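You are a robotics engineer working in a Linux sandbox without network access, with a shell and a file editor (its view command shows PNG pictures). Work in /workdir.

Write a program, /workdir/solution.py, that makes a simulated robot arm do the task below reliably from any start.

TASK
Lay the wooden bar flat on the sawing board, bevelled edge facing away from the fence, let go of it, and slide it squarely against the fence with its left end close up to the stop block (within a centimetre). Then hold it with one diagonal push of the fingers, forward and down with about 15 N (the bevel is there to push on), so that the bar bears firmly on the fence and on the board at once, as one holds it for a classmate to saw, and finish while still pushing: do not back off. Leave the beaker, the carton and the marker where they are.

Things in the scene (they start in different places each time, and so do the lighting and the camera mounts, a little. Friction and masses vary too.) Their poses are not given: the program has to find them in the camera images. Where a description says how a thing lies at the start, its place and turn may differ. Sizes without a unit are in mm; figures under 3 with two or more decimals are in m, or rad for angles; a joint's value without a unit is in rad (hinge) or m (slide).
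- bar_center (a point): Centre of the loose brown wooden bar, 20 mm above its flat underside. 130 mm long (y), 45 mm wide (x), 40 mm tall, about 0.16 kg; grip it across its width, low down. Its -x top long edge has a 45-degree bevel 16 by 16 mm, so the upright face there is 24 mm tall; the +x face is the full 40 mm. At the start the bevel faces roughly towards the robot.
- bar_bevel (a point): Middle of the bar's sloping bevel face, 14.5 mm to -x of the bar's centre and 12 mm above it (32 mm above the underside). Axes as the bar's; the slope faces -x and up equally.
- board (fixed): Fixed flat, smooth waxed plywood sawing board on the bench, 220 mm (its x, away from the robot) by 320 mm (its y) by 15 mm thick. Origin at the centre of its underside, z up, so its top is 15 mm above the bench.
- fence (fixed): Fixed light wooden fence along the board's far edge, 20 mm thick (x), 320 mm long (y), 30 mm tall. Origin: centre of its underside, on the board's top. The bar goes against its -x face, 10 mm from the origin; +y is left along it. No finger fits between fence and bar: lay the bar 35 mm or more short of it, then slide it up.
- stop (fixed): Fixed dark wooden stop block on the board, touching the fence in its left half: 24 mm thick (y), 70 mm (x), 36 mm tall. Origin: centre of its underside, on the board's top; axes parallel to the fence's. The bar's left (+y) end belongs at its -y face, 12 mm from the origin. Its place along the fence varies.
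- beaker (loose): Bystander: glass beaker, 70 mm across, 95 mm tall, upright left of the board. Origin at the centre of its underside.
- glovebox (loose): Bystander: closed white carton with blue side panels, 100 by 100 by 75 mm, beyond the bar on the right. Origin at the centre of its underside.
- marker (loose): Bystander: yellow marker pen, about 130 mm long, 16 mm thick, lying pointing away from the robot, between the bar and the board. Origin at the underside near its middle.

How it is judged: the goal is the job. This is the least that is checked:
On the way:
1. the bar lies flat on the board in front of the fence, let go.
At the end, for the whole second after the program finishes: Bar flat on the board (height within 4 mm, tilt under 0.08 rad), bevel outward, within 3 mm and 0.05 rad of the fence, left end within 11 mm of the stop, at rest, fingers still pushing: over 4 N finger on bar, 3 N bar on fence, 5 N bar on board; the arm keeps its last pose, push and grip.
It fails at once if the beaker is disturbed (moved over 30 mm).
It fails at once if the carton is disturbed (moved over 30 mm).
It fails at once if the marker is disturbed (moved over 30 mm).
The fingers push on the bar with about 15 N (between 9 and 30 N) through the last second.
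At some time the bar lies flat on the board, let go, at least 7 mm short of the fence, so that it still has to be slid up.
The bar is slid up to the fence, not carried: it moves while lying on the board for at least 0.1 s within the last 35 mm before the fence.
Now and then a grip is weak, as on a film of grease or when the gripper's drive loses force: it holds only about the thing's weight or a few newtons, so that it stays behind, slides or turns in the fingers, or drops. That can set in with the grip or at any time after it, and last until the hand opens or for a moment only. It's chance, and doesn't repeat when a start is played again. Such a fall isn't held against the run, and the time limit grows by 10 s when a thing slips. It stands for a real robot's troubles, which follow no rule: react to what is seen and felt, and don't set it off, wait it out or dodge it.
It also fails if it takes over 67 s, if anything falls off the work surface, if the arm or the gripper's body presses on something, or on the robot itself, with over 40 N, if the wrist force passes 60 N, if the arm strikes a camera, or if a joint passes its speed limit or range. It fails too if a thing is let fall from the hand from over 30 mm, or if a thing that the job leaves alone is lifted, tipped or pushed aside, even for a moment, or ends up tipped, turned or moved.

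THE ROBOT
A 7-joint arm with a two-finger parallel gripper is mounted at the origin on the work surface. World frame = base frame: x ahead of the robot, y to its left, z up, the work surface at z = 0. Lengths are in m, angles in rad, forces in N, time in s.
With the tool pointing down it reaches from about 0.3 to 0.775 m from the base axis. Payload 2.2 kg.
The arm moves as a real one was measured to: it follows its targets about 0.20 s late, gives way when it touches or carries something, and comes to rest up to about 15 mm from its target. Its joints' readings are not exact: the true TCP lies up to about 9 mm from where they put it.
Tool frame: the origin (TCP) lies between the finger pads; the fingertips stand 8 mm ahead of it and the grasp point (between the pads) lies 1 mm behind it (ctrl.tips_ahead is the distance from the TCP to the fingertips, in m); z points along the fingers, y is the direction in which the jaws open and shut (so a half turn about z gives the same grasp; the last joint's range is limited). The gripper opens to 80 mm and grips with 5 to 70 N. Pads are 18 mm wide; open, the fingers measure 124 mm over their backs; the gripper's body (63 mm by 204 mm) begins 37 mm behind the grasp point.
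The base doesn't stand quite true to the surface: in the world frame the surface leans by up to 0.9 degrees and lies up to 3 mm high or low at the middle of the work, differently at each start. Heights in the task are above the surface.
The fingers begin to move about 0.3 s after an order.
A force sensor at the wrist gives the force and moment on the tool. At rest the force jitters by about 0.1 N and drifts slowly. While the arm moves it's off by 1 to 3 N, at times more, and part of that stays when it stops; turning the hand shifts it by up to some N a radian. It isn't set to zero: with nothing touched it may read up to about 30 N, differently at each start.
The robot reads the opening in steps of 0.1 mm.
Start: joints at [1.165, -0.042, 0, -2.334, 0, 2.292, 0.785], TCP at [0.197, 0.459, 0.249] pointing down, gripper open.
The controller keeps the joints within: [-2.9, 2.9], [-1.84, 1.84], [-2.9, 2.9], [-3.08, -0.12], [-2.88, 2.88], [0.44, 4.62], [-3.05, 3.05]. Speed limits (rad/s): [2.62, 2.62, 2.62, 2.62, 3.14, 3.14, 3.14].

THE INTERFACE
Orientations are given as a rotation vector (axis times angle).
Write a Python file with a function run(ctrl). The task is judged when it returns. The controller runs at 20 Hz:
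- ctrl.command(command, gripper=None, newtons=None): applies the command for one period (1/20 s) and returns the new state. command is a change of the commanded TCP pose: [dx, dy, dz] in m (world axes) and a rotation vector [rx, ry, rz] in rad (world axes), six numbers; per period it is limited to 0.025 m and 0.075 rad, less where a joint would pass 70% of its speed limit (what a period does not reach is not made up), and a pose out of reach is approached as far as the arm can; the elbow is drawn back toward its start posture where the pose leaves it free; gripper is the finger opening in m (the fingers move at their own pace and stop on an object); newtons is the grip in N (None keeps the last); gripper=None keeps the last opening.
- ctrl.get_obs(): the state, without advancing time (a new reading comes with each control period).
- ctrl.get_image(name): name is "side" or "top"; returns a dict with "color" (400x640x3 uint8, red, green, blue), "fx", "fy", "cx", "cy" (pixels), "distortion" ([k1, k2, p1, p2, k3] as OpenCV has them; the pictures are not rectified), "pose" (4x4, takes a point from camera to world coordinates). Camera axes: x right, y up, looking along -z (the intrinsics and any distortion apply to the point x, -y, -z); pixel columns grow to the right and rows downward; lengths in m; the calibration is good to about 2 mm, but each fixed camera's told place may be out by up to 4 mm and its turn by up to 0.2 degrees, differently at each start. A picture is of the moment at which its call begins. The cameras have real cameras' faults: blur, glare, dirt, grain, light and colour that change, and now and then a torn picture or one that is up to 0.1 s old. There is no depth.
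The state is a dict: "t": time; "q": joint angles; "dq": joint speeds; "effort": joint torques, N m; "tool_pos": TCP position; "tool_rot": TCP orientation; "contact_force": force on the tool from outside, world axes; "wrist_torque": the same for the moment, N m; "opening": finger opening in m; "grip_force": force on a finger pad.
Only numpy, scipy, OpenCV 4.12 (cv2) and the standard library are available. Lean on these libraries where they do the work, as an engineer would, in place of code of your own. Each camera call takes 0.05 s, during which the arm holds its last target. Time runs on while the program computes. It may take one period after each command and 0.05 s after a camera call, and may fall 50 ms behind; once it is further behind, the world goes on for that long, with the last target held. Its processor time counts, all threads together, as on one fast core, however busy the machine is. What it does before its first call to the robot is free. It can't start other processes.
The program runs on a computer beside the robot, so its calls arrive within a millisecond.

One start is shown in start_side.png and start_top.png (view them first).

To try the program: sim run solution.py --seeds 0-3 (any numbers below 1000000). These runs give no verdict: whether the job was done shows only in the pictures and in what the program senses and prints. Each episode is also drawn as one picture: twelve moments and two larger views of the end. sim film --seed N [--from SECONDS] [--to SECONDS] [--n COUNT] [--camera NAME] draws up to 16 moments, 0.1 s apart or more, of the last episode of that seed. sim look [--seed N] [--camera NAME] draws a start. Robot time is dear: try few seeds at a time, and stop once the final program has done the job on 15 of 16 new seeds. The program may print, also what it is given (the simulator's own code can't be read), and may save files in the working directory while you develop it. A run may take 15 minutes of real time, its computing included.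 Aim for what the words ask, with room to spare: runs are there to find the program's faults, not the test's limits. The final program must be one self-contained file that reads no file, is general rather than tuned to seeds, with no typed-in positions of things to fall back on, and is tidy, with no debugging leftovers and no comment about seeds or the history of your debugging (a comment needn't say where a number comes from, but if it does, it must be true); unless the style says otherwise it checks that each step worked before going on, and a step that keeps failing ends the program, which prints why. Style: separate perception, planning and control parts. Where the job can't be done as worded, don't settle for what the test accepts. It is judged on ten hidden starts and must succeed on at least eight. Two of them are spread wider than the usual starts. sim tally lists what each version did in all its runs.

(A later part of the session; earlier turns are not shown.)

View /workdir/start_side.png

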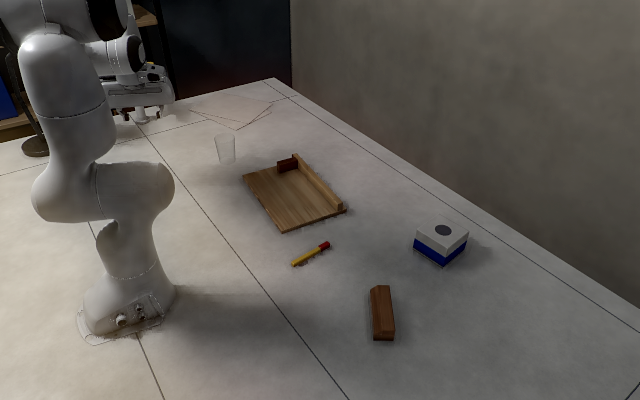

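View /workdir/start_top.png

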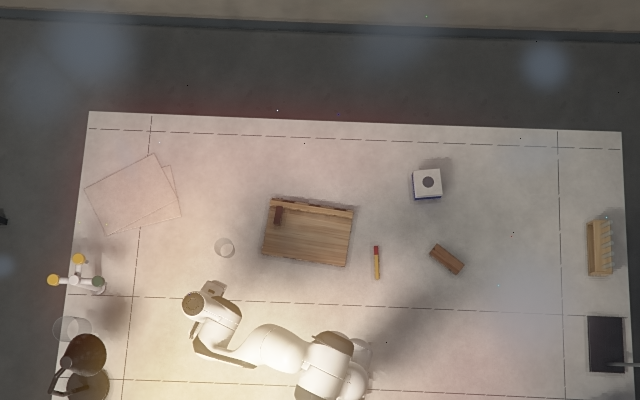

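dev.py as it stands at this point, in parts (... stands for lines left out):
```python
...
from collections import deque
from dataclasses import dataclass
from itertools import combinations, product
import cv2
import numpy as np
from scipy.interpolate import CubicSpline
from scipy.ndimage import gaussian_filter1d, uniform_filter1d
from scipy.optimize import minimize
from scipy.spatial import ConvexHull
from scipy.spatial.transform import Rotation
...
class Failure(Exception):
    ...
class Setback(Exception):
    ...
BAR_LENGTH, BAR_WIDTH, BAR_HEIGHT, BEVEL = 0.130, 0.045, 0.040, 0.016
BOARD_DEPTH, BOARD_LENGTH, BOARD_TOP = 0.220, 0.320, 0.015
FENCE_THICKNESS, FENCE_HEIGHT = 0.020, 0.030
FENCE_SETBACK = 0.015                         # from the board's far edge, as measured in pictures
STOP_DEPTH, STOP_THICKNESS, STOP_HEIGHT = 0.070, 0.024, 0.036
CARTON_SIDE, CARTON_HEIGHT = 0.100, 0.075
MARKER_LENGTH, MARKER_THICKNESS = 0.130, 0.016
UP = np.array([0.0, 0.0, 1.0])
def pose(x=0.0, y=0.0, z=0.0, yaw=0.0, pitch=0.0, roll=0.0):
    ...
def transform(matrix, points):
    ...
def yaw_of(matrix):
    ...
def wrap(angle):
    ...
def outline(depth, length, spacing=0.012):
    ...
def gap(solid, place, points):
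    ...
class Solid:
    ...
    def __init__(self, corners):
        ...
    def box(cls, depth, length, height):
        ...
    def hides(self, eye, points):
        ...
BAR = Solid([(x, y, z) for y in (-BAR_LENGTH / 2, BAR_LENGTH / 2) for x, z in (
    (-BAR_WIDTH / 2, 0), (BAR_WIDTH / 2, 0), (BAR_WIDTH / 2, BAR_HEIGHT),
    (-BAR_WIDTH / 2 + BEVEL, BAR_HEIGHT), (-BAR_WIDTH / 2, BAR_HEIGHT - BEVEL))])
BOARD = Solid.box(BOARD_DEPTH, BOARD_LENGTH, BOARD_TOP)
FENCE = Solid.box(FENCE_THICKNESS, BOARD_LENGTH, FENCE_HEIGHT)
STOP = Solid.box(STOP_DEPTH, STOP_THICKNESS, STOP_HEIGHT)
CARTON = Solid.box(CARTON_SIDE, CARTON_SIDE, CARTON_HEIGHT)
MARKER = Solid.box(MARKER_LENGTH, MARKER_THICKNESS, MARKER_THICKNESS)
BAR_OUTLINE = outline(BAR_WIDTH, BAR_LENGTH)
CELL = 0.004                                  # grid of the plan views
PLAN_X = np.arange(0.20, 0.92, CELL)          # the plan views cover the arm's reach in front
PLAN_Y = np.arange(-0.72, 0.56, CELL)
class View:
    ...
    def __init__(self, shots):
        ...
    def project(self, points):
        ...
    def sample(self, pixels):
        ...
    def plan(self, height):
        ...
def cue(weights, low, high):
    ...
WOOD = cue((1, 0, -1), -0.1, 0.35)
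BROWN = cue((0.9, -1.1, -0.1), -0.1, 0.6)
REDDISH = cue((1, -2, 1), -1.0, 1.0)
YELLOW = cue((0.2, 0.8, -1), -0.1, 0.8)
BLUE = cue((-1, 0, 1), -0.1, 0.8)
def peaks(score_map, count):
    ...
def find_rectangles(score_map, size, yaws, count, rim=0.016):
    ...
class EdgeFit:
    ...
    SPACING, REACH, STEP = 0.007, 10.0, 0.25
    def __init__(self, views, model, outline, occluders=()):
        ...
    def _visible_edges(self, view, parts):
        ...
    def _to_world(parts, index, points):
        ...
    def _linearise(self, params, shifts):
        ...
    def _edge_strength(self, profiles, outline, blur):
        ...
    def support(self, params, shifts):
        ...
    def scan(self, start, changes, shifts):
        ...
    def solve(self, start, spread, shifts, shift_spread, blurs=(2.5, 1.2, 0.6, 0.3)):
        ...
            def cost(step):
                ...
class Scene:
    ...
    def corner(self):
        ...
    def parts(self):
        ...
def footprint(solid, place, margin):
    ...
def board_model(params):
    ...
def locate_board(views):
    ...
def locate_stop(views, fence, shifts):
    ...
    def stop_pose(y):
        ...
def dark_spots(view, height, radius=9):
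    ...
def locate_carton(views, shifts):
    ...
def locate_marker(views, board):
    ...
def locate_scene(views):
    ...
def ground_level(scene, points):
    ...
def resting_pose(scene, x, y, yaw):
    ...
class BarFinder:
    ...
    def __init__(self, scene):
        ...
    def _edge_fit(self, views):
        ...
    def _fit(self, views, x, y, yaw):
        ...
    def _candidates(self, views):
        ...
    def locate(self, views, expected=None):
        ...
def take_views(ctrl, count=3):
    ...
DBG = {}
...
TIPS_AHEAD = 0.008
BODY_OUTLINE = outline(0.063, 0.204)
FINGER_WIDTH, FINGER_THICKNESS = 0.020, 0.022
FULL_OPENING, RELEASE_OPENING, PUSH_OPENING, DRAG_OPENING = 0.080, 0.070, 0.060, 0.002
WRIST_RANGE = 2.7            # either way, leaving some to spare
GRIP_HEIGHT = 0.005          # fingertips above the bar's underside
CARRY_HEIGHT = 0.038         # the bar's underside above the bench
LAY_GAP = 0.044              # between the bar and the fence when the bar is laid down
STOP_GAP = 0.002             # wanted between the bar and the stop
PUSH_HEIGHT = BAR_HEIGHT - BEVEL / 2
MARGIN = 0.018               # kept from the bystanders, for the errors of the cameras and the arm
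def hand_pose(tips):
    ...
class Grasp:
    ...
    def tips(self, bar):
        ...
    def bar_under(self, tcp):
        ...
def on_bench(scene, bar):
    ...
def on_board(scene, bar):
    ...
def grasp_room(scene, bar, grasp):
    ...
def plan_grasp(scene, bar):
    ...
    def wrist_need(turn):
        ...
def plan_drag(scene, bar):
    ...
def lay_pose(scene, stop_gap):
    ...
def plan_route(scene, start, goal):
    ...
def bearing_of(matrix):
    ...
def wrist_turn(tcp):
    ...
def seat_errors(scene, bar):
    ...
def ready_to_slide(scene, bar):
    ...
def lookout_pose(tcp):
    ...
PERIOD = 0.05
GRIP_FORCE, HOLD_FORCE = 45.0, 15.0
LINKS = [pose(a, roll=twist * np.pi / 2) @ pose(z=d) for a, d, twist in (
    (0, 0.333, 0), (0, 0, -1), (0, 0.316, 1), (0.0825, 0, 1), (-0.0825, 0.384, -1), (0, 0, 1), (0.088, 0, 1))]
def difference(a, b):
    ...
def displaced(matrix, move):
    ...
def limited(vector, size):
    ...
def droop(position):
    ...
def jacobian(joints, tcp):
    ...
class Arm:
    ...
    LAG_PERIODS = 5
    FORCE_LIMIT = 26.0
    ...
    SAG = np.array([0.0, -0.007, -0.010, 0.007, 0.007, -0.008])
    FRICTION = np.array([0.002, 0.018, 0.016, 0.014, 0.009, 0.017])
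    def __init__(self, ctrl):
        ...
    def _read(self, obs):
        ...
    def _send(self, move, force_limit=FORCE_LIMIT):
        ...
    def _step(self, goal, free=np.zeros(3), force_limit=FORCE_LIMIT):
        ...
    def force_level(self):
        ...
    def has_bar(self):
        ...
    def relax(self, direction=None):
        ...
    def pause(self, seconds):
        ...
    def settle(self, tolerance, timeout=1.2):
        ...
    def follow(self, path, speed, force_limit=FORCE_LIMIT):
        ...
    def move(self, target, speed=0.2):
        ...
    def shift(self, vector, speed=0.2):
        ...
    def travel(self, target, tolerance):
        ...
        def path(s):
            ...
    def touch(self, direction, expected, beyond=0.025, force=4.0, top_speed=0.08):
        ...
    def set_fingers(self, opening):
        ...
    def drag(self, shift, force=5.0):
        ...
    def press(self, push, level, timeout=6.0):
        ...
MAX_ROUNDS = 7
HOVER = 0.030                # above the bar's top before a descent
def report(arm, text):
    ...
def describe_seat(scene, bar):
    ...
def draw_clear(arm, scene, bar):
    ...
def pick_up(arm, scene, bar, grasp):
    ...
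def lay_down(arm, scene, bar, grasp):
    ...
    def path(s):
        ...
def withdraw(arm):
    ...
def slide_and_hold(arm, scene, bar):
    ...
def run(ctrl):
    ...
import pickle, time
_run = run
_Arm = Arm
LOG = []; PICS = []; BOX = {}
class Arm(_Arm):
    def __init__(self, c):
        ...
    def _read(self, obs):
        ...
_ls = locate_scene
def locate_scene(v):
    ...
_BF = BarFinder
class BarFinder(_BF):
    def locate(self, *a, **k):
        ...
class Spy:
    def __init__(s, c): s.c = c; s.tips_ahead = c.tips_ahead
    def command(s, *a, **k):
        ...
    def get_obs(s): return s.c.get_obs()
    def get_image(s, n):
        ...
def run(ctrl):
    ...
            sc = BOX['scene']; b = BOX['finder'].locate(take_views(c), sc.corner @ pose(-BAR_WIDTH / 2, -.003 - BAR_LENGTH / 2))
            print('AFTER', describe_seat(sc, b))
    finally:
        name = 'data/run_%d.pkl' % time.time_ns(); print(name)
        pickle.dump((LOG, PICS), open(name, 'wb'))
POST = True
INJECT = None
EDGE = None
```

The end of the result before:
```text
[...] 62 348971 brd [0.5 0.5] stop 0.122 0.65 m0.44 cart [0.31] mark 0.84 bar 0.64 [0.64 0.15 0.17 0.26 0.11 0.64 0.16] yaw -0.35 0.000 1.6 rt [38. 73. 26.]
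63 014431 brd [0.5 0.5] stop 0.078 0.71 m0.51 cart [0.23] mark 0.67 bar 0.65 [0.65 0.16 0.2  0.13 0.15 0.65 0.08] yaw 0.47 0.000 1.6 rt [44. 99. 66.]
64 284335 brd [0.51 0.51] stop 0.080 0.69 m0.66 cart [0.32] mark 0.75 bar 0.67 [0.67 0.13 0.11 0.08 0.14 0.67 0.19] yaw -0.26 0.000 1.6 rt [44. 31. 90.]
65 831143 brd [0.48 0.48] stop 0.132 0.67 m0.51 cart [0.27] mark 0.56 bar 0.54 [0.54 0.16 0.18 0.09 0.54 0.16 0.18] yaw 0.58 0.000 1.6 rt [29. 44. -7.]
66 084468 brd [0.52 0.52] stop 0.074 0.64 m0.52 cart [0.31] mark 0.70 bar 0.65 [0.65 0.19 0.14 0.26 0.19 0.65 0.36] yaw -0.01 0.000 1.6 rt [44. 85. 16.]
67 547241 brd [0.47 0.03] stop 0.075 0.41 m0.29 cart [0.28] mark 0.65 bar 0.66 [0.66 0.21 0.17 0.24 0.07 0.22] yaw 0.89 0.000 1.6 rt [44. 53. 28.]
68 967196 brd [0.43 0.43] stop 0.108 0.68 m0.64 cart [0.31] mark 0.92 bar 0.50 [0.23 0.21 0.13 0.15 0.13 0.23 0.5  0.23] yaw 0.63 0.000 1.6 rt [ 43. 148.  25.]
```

```bash
cd /workdir; sed 's/^EDGE = None/EDGE = (-0.02, 0.05)/' dev.py > dev_inj.py; (sim run dev_inj.py --seeds 0; sim run dev_inj.py --seeds 2; sim run dev_inj.py --seeds 30-33) | grep -v "drift\|drawn"
```

```text
seed 0: ran (65.82 s, 4.32 s of it while the program computed)
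  peaks (forces smoothed over 0.04 s; joint_speed as a share of its limit): {'wrist_N': 15.3, 'joint_speed': 0.4}
  printed:
             score 0.61 [0.61 0.14 0.22 0.21 0.11 0.61 0.05] tilt -0.00
      2.4 s  bar seen 5.8 mm from the fence, 429.6 mm from the stop, turned -0.248 rad
      2.5 s  no room to grip: drawing the bar 60 mm clear
             score 0.63 [0.63 0.04 0.07 0.06 0.08 0.63 0.04 0.63] tilt -0.00
     13.8 s  bar seen 59.7 mm from the fence, 415.3 mm from the stop, turned -0.358 rad
     17.9 s  ground felt +2.4 mm from where it was seen
             inject at edge 0.036
     21.6 s  setback: the bar slipped in the fingers
             score 0.57 [0.57 0.03 0.07 0.09 0.57 0.05 0.16] tilt 0.18
     26.1 s  bar seen 59.9 mm from the fence, 232.8 mm from the stop, turned -0.042 rad
     30.8 s  ground felt -5.4 mm from where it was seen
     38.3 s  stop felt after 15.3 mm
             score 0.41 [ 0.03  0.07  0.11  0.    0.41 -0.    0.41] tilt 0.00
     43.0 s  bar seen 44.7 mm from the fence, 4.4 mm from the stop, turned +0.002 rad
     47.0 s  setback: the hand bumped into something
             score 0.41 [0.03 0.06 0.11 0.07 0.41 0.   0.41] tilt 0.00
     50.3 s  bar seen 44.7 mm from the fence, 4.4 mm from the stop, turned +0.002 rad
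     58.0 s  fence felt +1.4 mm from where it was seen
     59.6 s  holding with 11.1 N forward and 10.1 N down
             score 0.39 [0.03 0.29 0.06 0.11 0.29 0.05 0.39 0.39] tilt -0.01
    AFTER -2.1 mm from the fence, 0.8 mm from the stop, turned -0.008 rad
    data/run_1799219946052118585.pkl
1 run
seed 2: ran (56.69 s, 3.04 s of it while the program computed)
  peaks (forces smoothed over 0.04 s; joint_speed as a share of its limit): {'wrist_N': 16.04, 'joint_speed': 0.5}
  printed:
             score 0.65 [0.65 0.2  0.16 0.12 0.13 0.65] tilt -0.00
      1.4 s  bar seen 30.7 mm from the fence, 380.3 mm from the stop, turned +0.399 rad
      1.4 s  no room to grip: drawing the bar 40 mm clear
             score 0.66 [0.66 0.04 0.05 0.04 0.66 0.06 0.66 0.66] tilt -0.00
     11.8 s  bar seen 66.1 mm from the fence, 386.9 mm from the stop, turned +0.379 rad
     15.9 s  ground felt -2.4 mm from where it was seen
             inject at edge 0.046
     19.6 s  setback: the bar slipped in the fingers
             score 0.56 [0.56 0.08 0.05 0.04 0.1  0.56 0.19] tilt 0.18
     24.1 s  bar seen 59.5 mm from the fence, 218.7 mm from the stop, turned -0.121 rad
     28.9 s  ground felt -9.3 mm from where it was seen
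     36.4 s  stop felt after 17.3 mm
             score 0.49 [0.04 0.09 0.49 0.05 0.04 0.11 0.08 0.49] tilt -0.01
     41.1 s  bar seen 41.2 mm from the fence, 4.9 mm from the stop, turned -0.010 rad
     49.0 s  fence felt -2.3 mm from where it was seen
     50.4 s  holding with 11.2 N forward and 10.3 N down
             score 0.50 [0.08 0.49 0.02 0.28 0.03 0.11 0.04 0.08 0.5 ] tilt 0.00
    AFTER -0.4 mm from the fence, 0.5 mm from the stop, turned -0.003 rad
    data/run_1799220022200239318.pkl
1 run
seed 30: ran (57.79 s, 3.09 s of it while the program computed)
  peaks (forces smoothed over 0.04 s; joint_speed as a share of its limit): {'wrist_N': 15.28, 'joint_speed': 0.54}
  printed:
             score 0.63 [0.63 0.2  0.23 0.19 0.16 0.64 0.2 ] tilt -0.00
      1.6 s  bar seen 114.9 mm from the fence, 429.6 mm from the stop, turned +0.438 rad
      1.6 s  no room to grip: drawing the bar 50 mm clear
             score 0.61 [0.61 0.08 0.08 0.09 0.1  0.08 0.61] tilt -0.00
     12.3 s  bar seen 152.0 mm from the fence, 445.4 mm from the stop, turned +0.262 rad
     16.5 s  ground felt +2.3 mm from where it was seen
             inject at edge 0.009
     23.2 s  setback: the bar slipped in the fingers
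             score 0.40 [0.48 0.07 0.08 0.06 0.05 0.33 0.48 0.48] tilt 0.10
     27.6 s  bar seen 161.1 mm from the fence, 48.0 mm from the stop, turned +0.075 rad
     31.3 s  ground felt +4.0 mm from where it was seen
     38.4 s  stop felt after 24.6 mm
             score 0.40 [0.4  0.06 0.04 0.04 0.05 0.4  0.4 ] tilt -0.00
     42.5 s  bar seen 44.8 mm from the fence, 0.5 mm from the stop, turned +0.003 rad
     50.2 s  fence felt +1.9 mm from where it was seen
     51.6 s  holding with 10.9 N forward and 10.5 N down
             score 0.43 [0.02 0.24 0.05 0.03 0.24 0.06 0.43 0.04 0.43] tilt -0.00
    AFTER 1.2 mm from the fence, 0.1 mm from the stop, turned -0.002 rad
    data/run_1799220112462599988.pkl
seed 31: ran (45.56 s, 2.81 s of it while the program computed)
  peaks (forces smoothed over 0.04 s; joint_speed as a share of its limit): {'wrist_N': 15.28, 'joint_speed': 0.38}
  printed:
             score 0.61 [0.61 0.15 0.13 0.13 0.15 0.61 0.2 ] tilt -0.00
      1.6 s  bar seen 247.7 mm from the fence, 306.7 mm from the stop, turned -0.510 rad
      6.5 s  ground felt +2.3 mm from where it was seen
             inject at edge -0.003
     10.4 s  setback: the bar slipped in the fingers
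             score 0.46 [0.46 0.04 0.07 0.04 0.46 0.14 0.46 0.08 0.13] tilt 0.00
     15.0 s  bar seen 121.8 mm from the fence, 151.6 mm from the stop, turned -0.470 rad
     19.2 s  ground felt +2.9 mm from where it was seen
     26.1 s  stop felt after 17.5 mm
             score 0.43 [0.06 0.43 0.04 0.09 0.14 0.43 0.43 0.05 0.43] tilt -0.00
     30.7 s  bar seen 43.4 mm from the fence, 2.5 mm from the stop, turned -0.005 rad
     38.0 s  fence felt -2.1 mm from where it was seen
     39.4 s  holding with 11.3 N forward and 10.6 N down
             score 0.44 [0.03 0.43 0.25 0.09 0.14 0.43 0.44 0.02 0.44] tilt 0.00
    AFTER -0.6 mm from the fence, -0.9 mm from the stop, turned +0.003 rad
    data/run_1799220091448766599.pkl
seed 32: ran (56.03 s, 3.23 s of it while the program computed)
  peaks (forces smoothed over 0.04 s; joint_speed as a share of its limit): {'wrist_N': 15.73, 'joint_speed': 0.49}
  printed:
             score 0.63 [0.63 0.17 0.17 0.28 0.16 0.63 0.16] tilt -0.00
      1.6 s  bar seen 80.5 mm from the fence, 345.2 mm from the stop, turned +0.342 rad
      1.6 s  no room to grip: drawing the bar 20 mm clear
             score 0.66 [0.66 0.09 0.06 0.17 0.12 0.66 0.04 0.66] tilt -0.00
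     11.3 s  bar seen 91.2 mm from the fence, 354.2 mm from the stop, turned +0.298 rad
     15.9 s  ground felt +1.8 mm from where it was seen
             inject at edge 0.033
     19.5 s  setback: the bar slipped in the fingers
             score 0.50 [0.5  0.08 0.   0.17 0.5  0.08 0.31 0.15] tilt 0.20
     24.1 s  bar seen 70.1 mm from the fence, 193.0 mm from the stop, turned -0.194 rad
     28.4 s  ground felt +1.3 mm from where it was seen
     36.0 s  stop felt after 17.5 mm
             score 0.46 [0.03 0.02 0.45 0.05 0.06 0.07 0.05 0.45] tilt -0.01
     40.7 s  bar seen 42.6 mm from the fence, 1.3 mm from the stop, turned +0.012 rad
     48.4 s  fence felt +2.2 mm from where it was seen
     49.8 s  holding with 11.1 N forward and 10.5 N down
             score 0.44 [0.03 0.07 0.02 0.3  0.1  0.06 0.03 0.44] tilt -0.01
    AFTER -2.0 mm from the fence, -0.7 mm from the stop, turned -0.001 rad
    data/run_1799220099538913526.pkl
seed 33: ran (50.62 s, 2.62 s of it while the program computed)
  peaks (forces smoothed over 0.04 s; joint_speed as a share of its limit): {'wrist_N': 16.46, 'joint_speed': 0.47}
  printed:
             score 0.69 [0.69 0.14 0.19 0.1  0.69 0.11] tilt -0.00
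      1.6 s  bar seen 202.3 mm from the fence, 540.2 mm from the stop, turned +0.330 rad
      7.1 s  ground felt +3.5 mm from where it was seen
             inject at edge 0.049
     12.8 s  setback: the bar slipped in the fingers
             score 0.59 [0.59 0.06 0.05 0.07 0.11 0.53 0.05 0.18] tilt 0.12
     17.3 s  bar seen 59.4 mm from the fence, 249.4 mm from the stop, turned +0.324 rad
     22.0 s  ground felt -5.3 mm from where it was seen
     30.0 s  stop felt after 18.6 mm
             score 0.44 [0.04 0.06 0.07 0.44 0.11 0.04 0.04 0.44] tilt -0.00
     34.7 s  bar seen 47.3 mm from the fence, 3.1 mm from the stop, turned -0.003 rad
     42.8 s  fence felt +3.5 mm from where it was seen
     44.4 s  holding with 11.5 N forward and 10.7 N down
             score 0.39 [0.04 0.39 0.03 0.39 0.08 0.03 0.39] tilt -0.00
    AFTER -1.1 mm from the fence, -2.2 mm from the stop, turned +0.007 rad
    data/run_1799220095175678716.pkl
4 run
```

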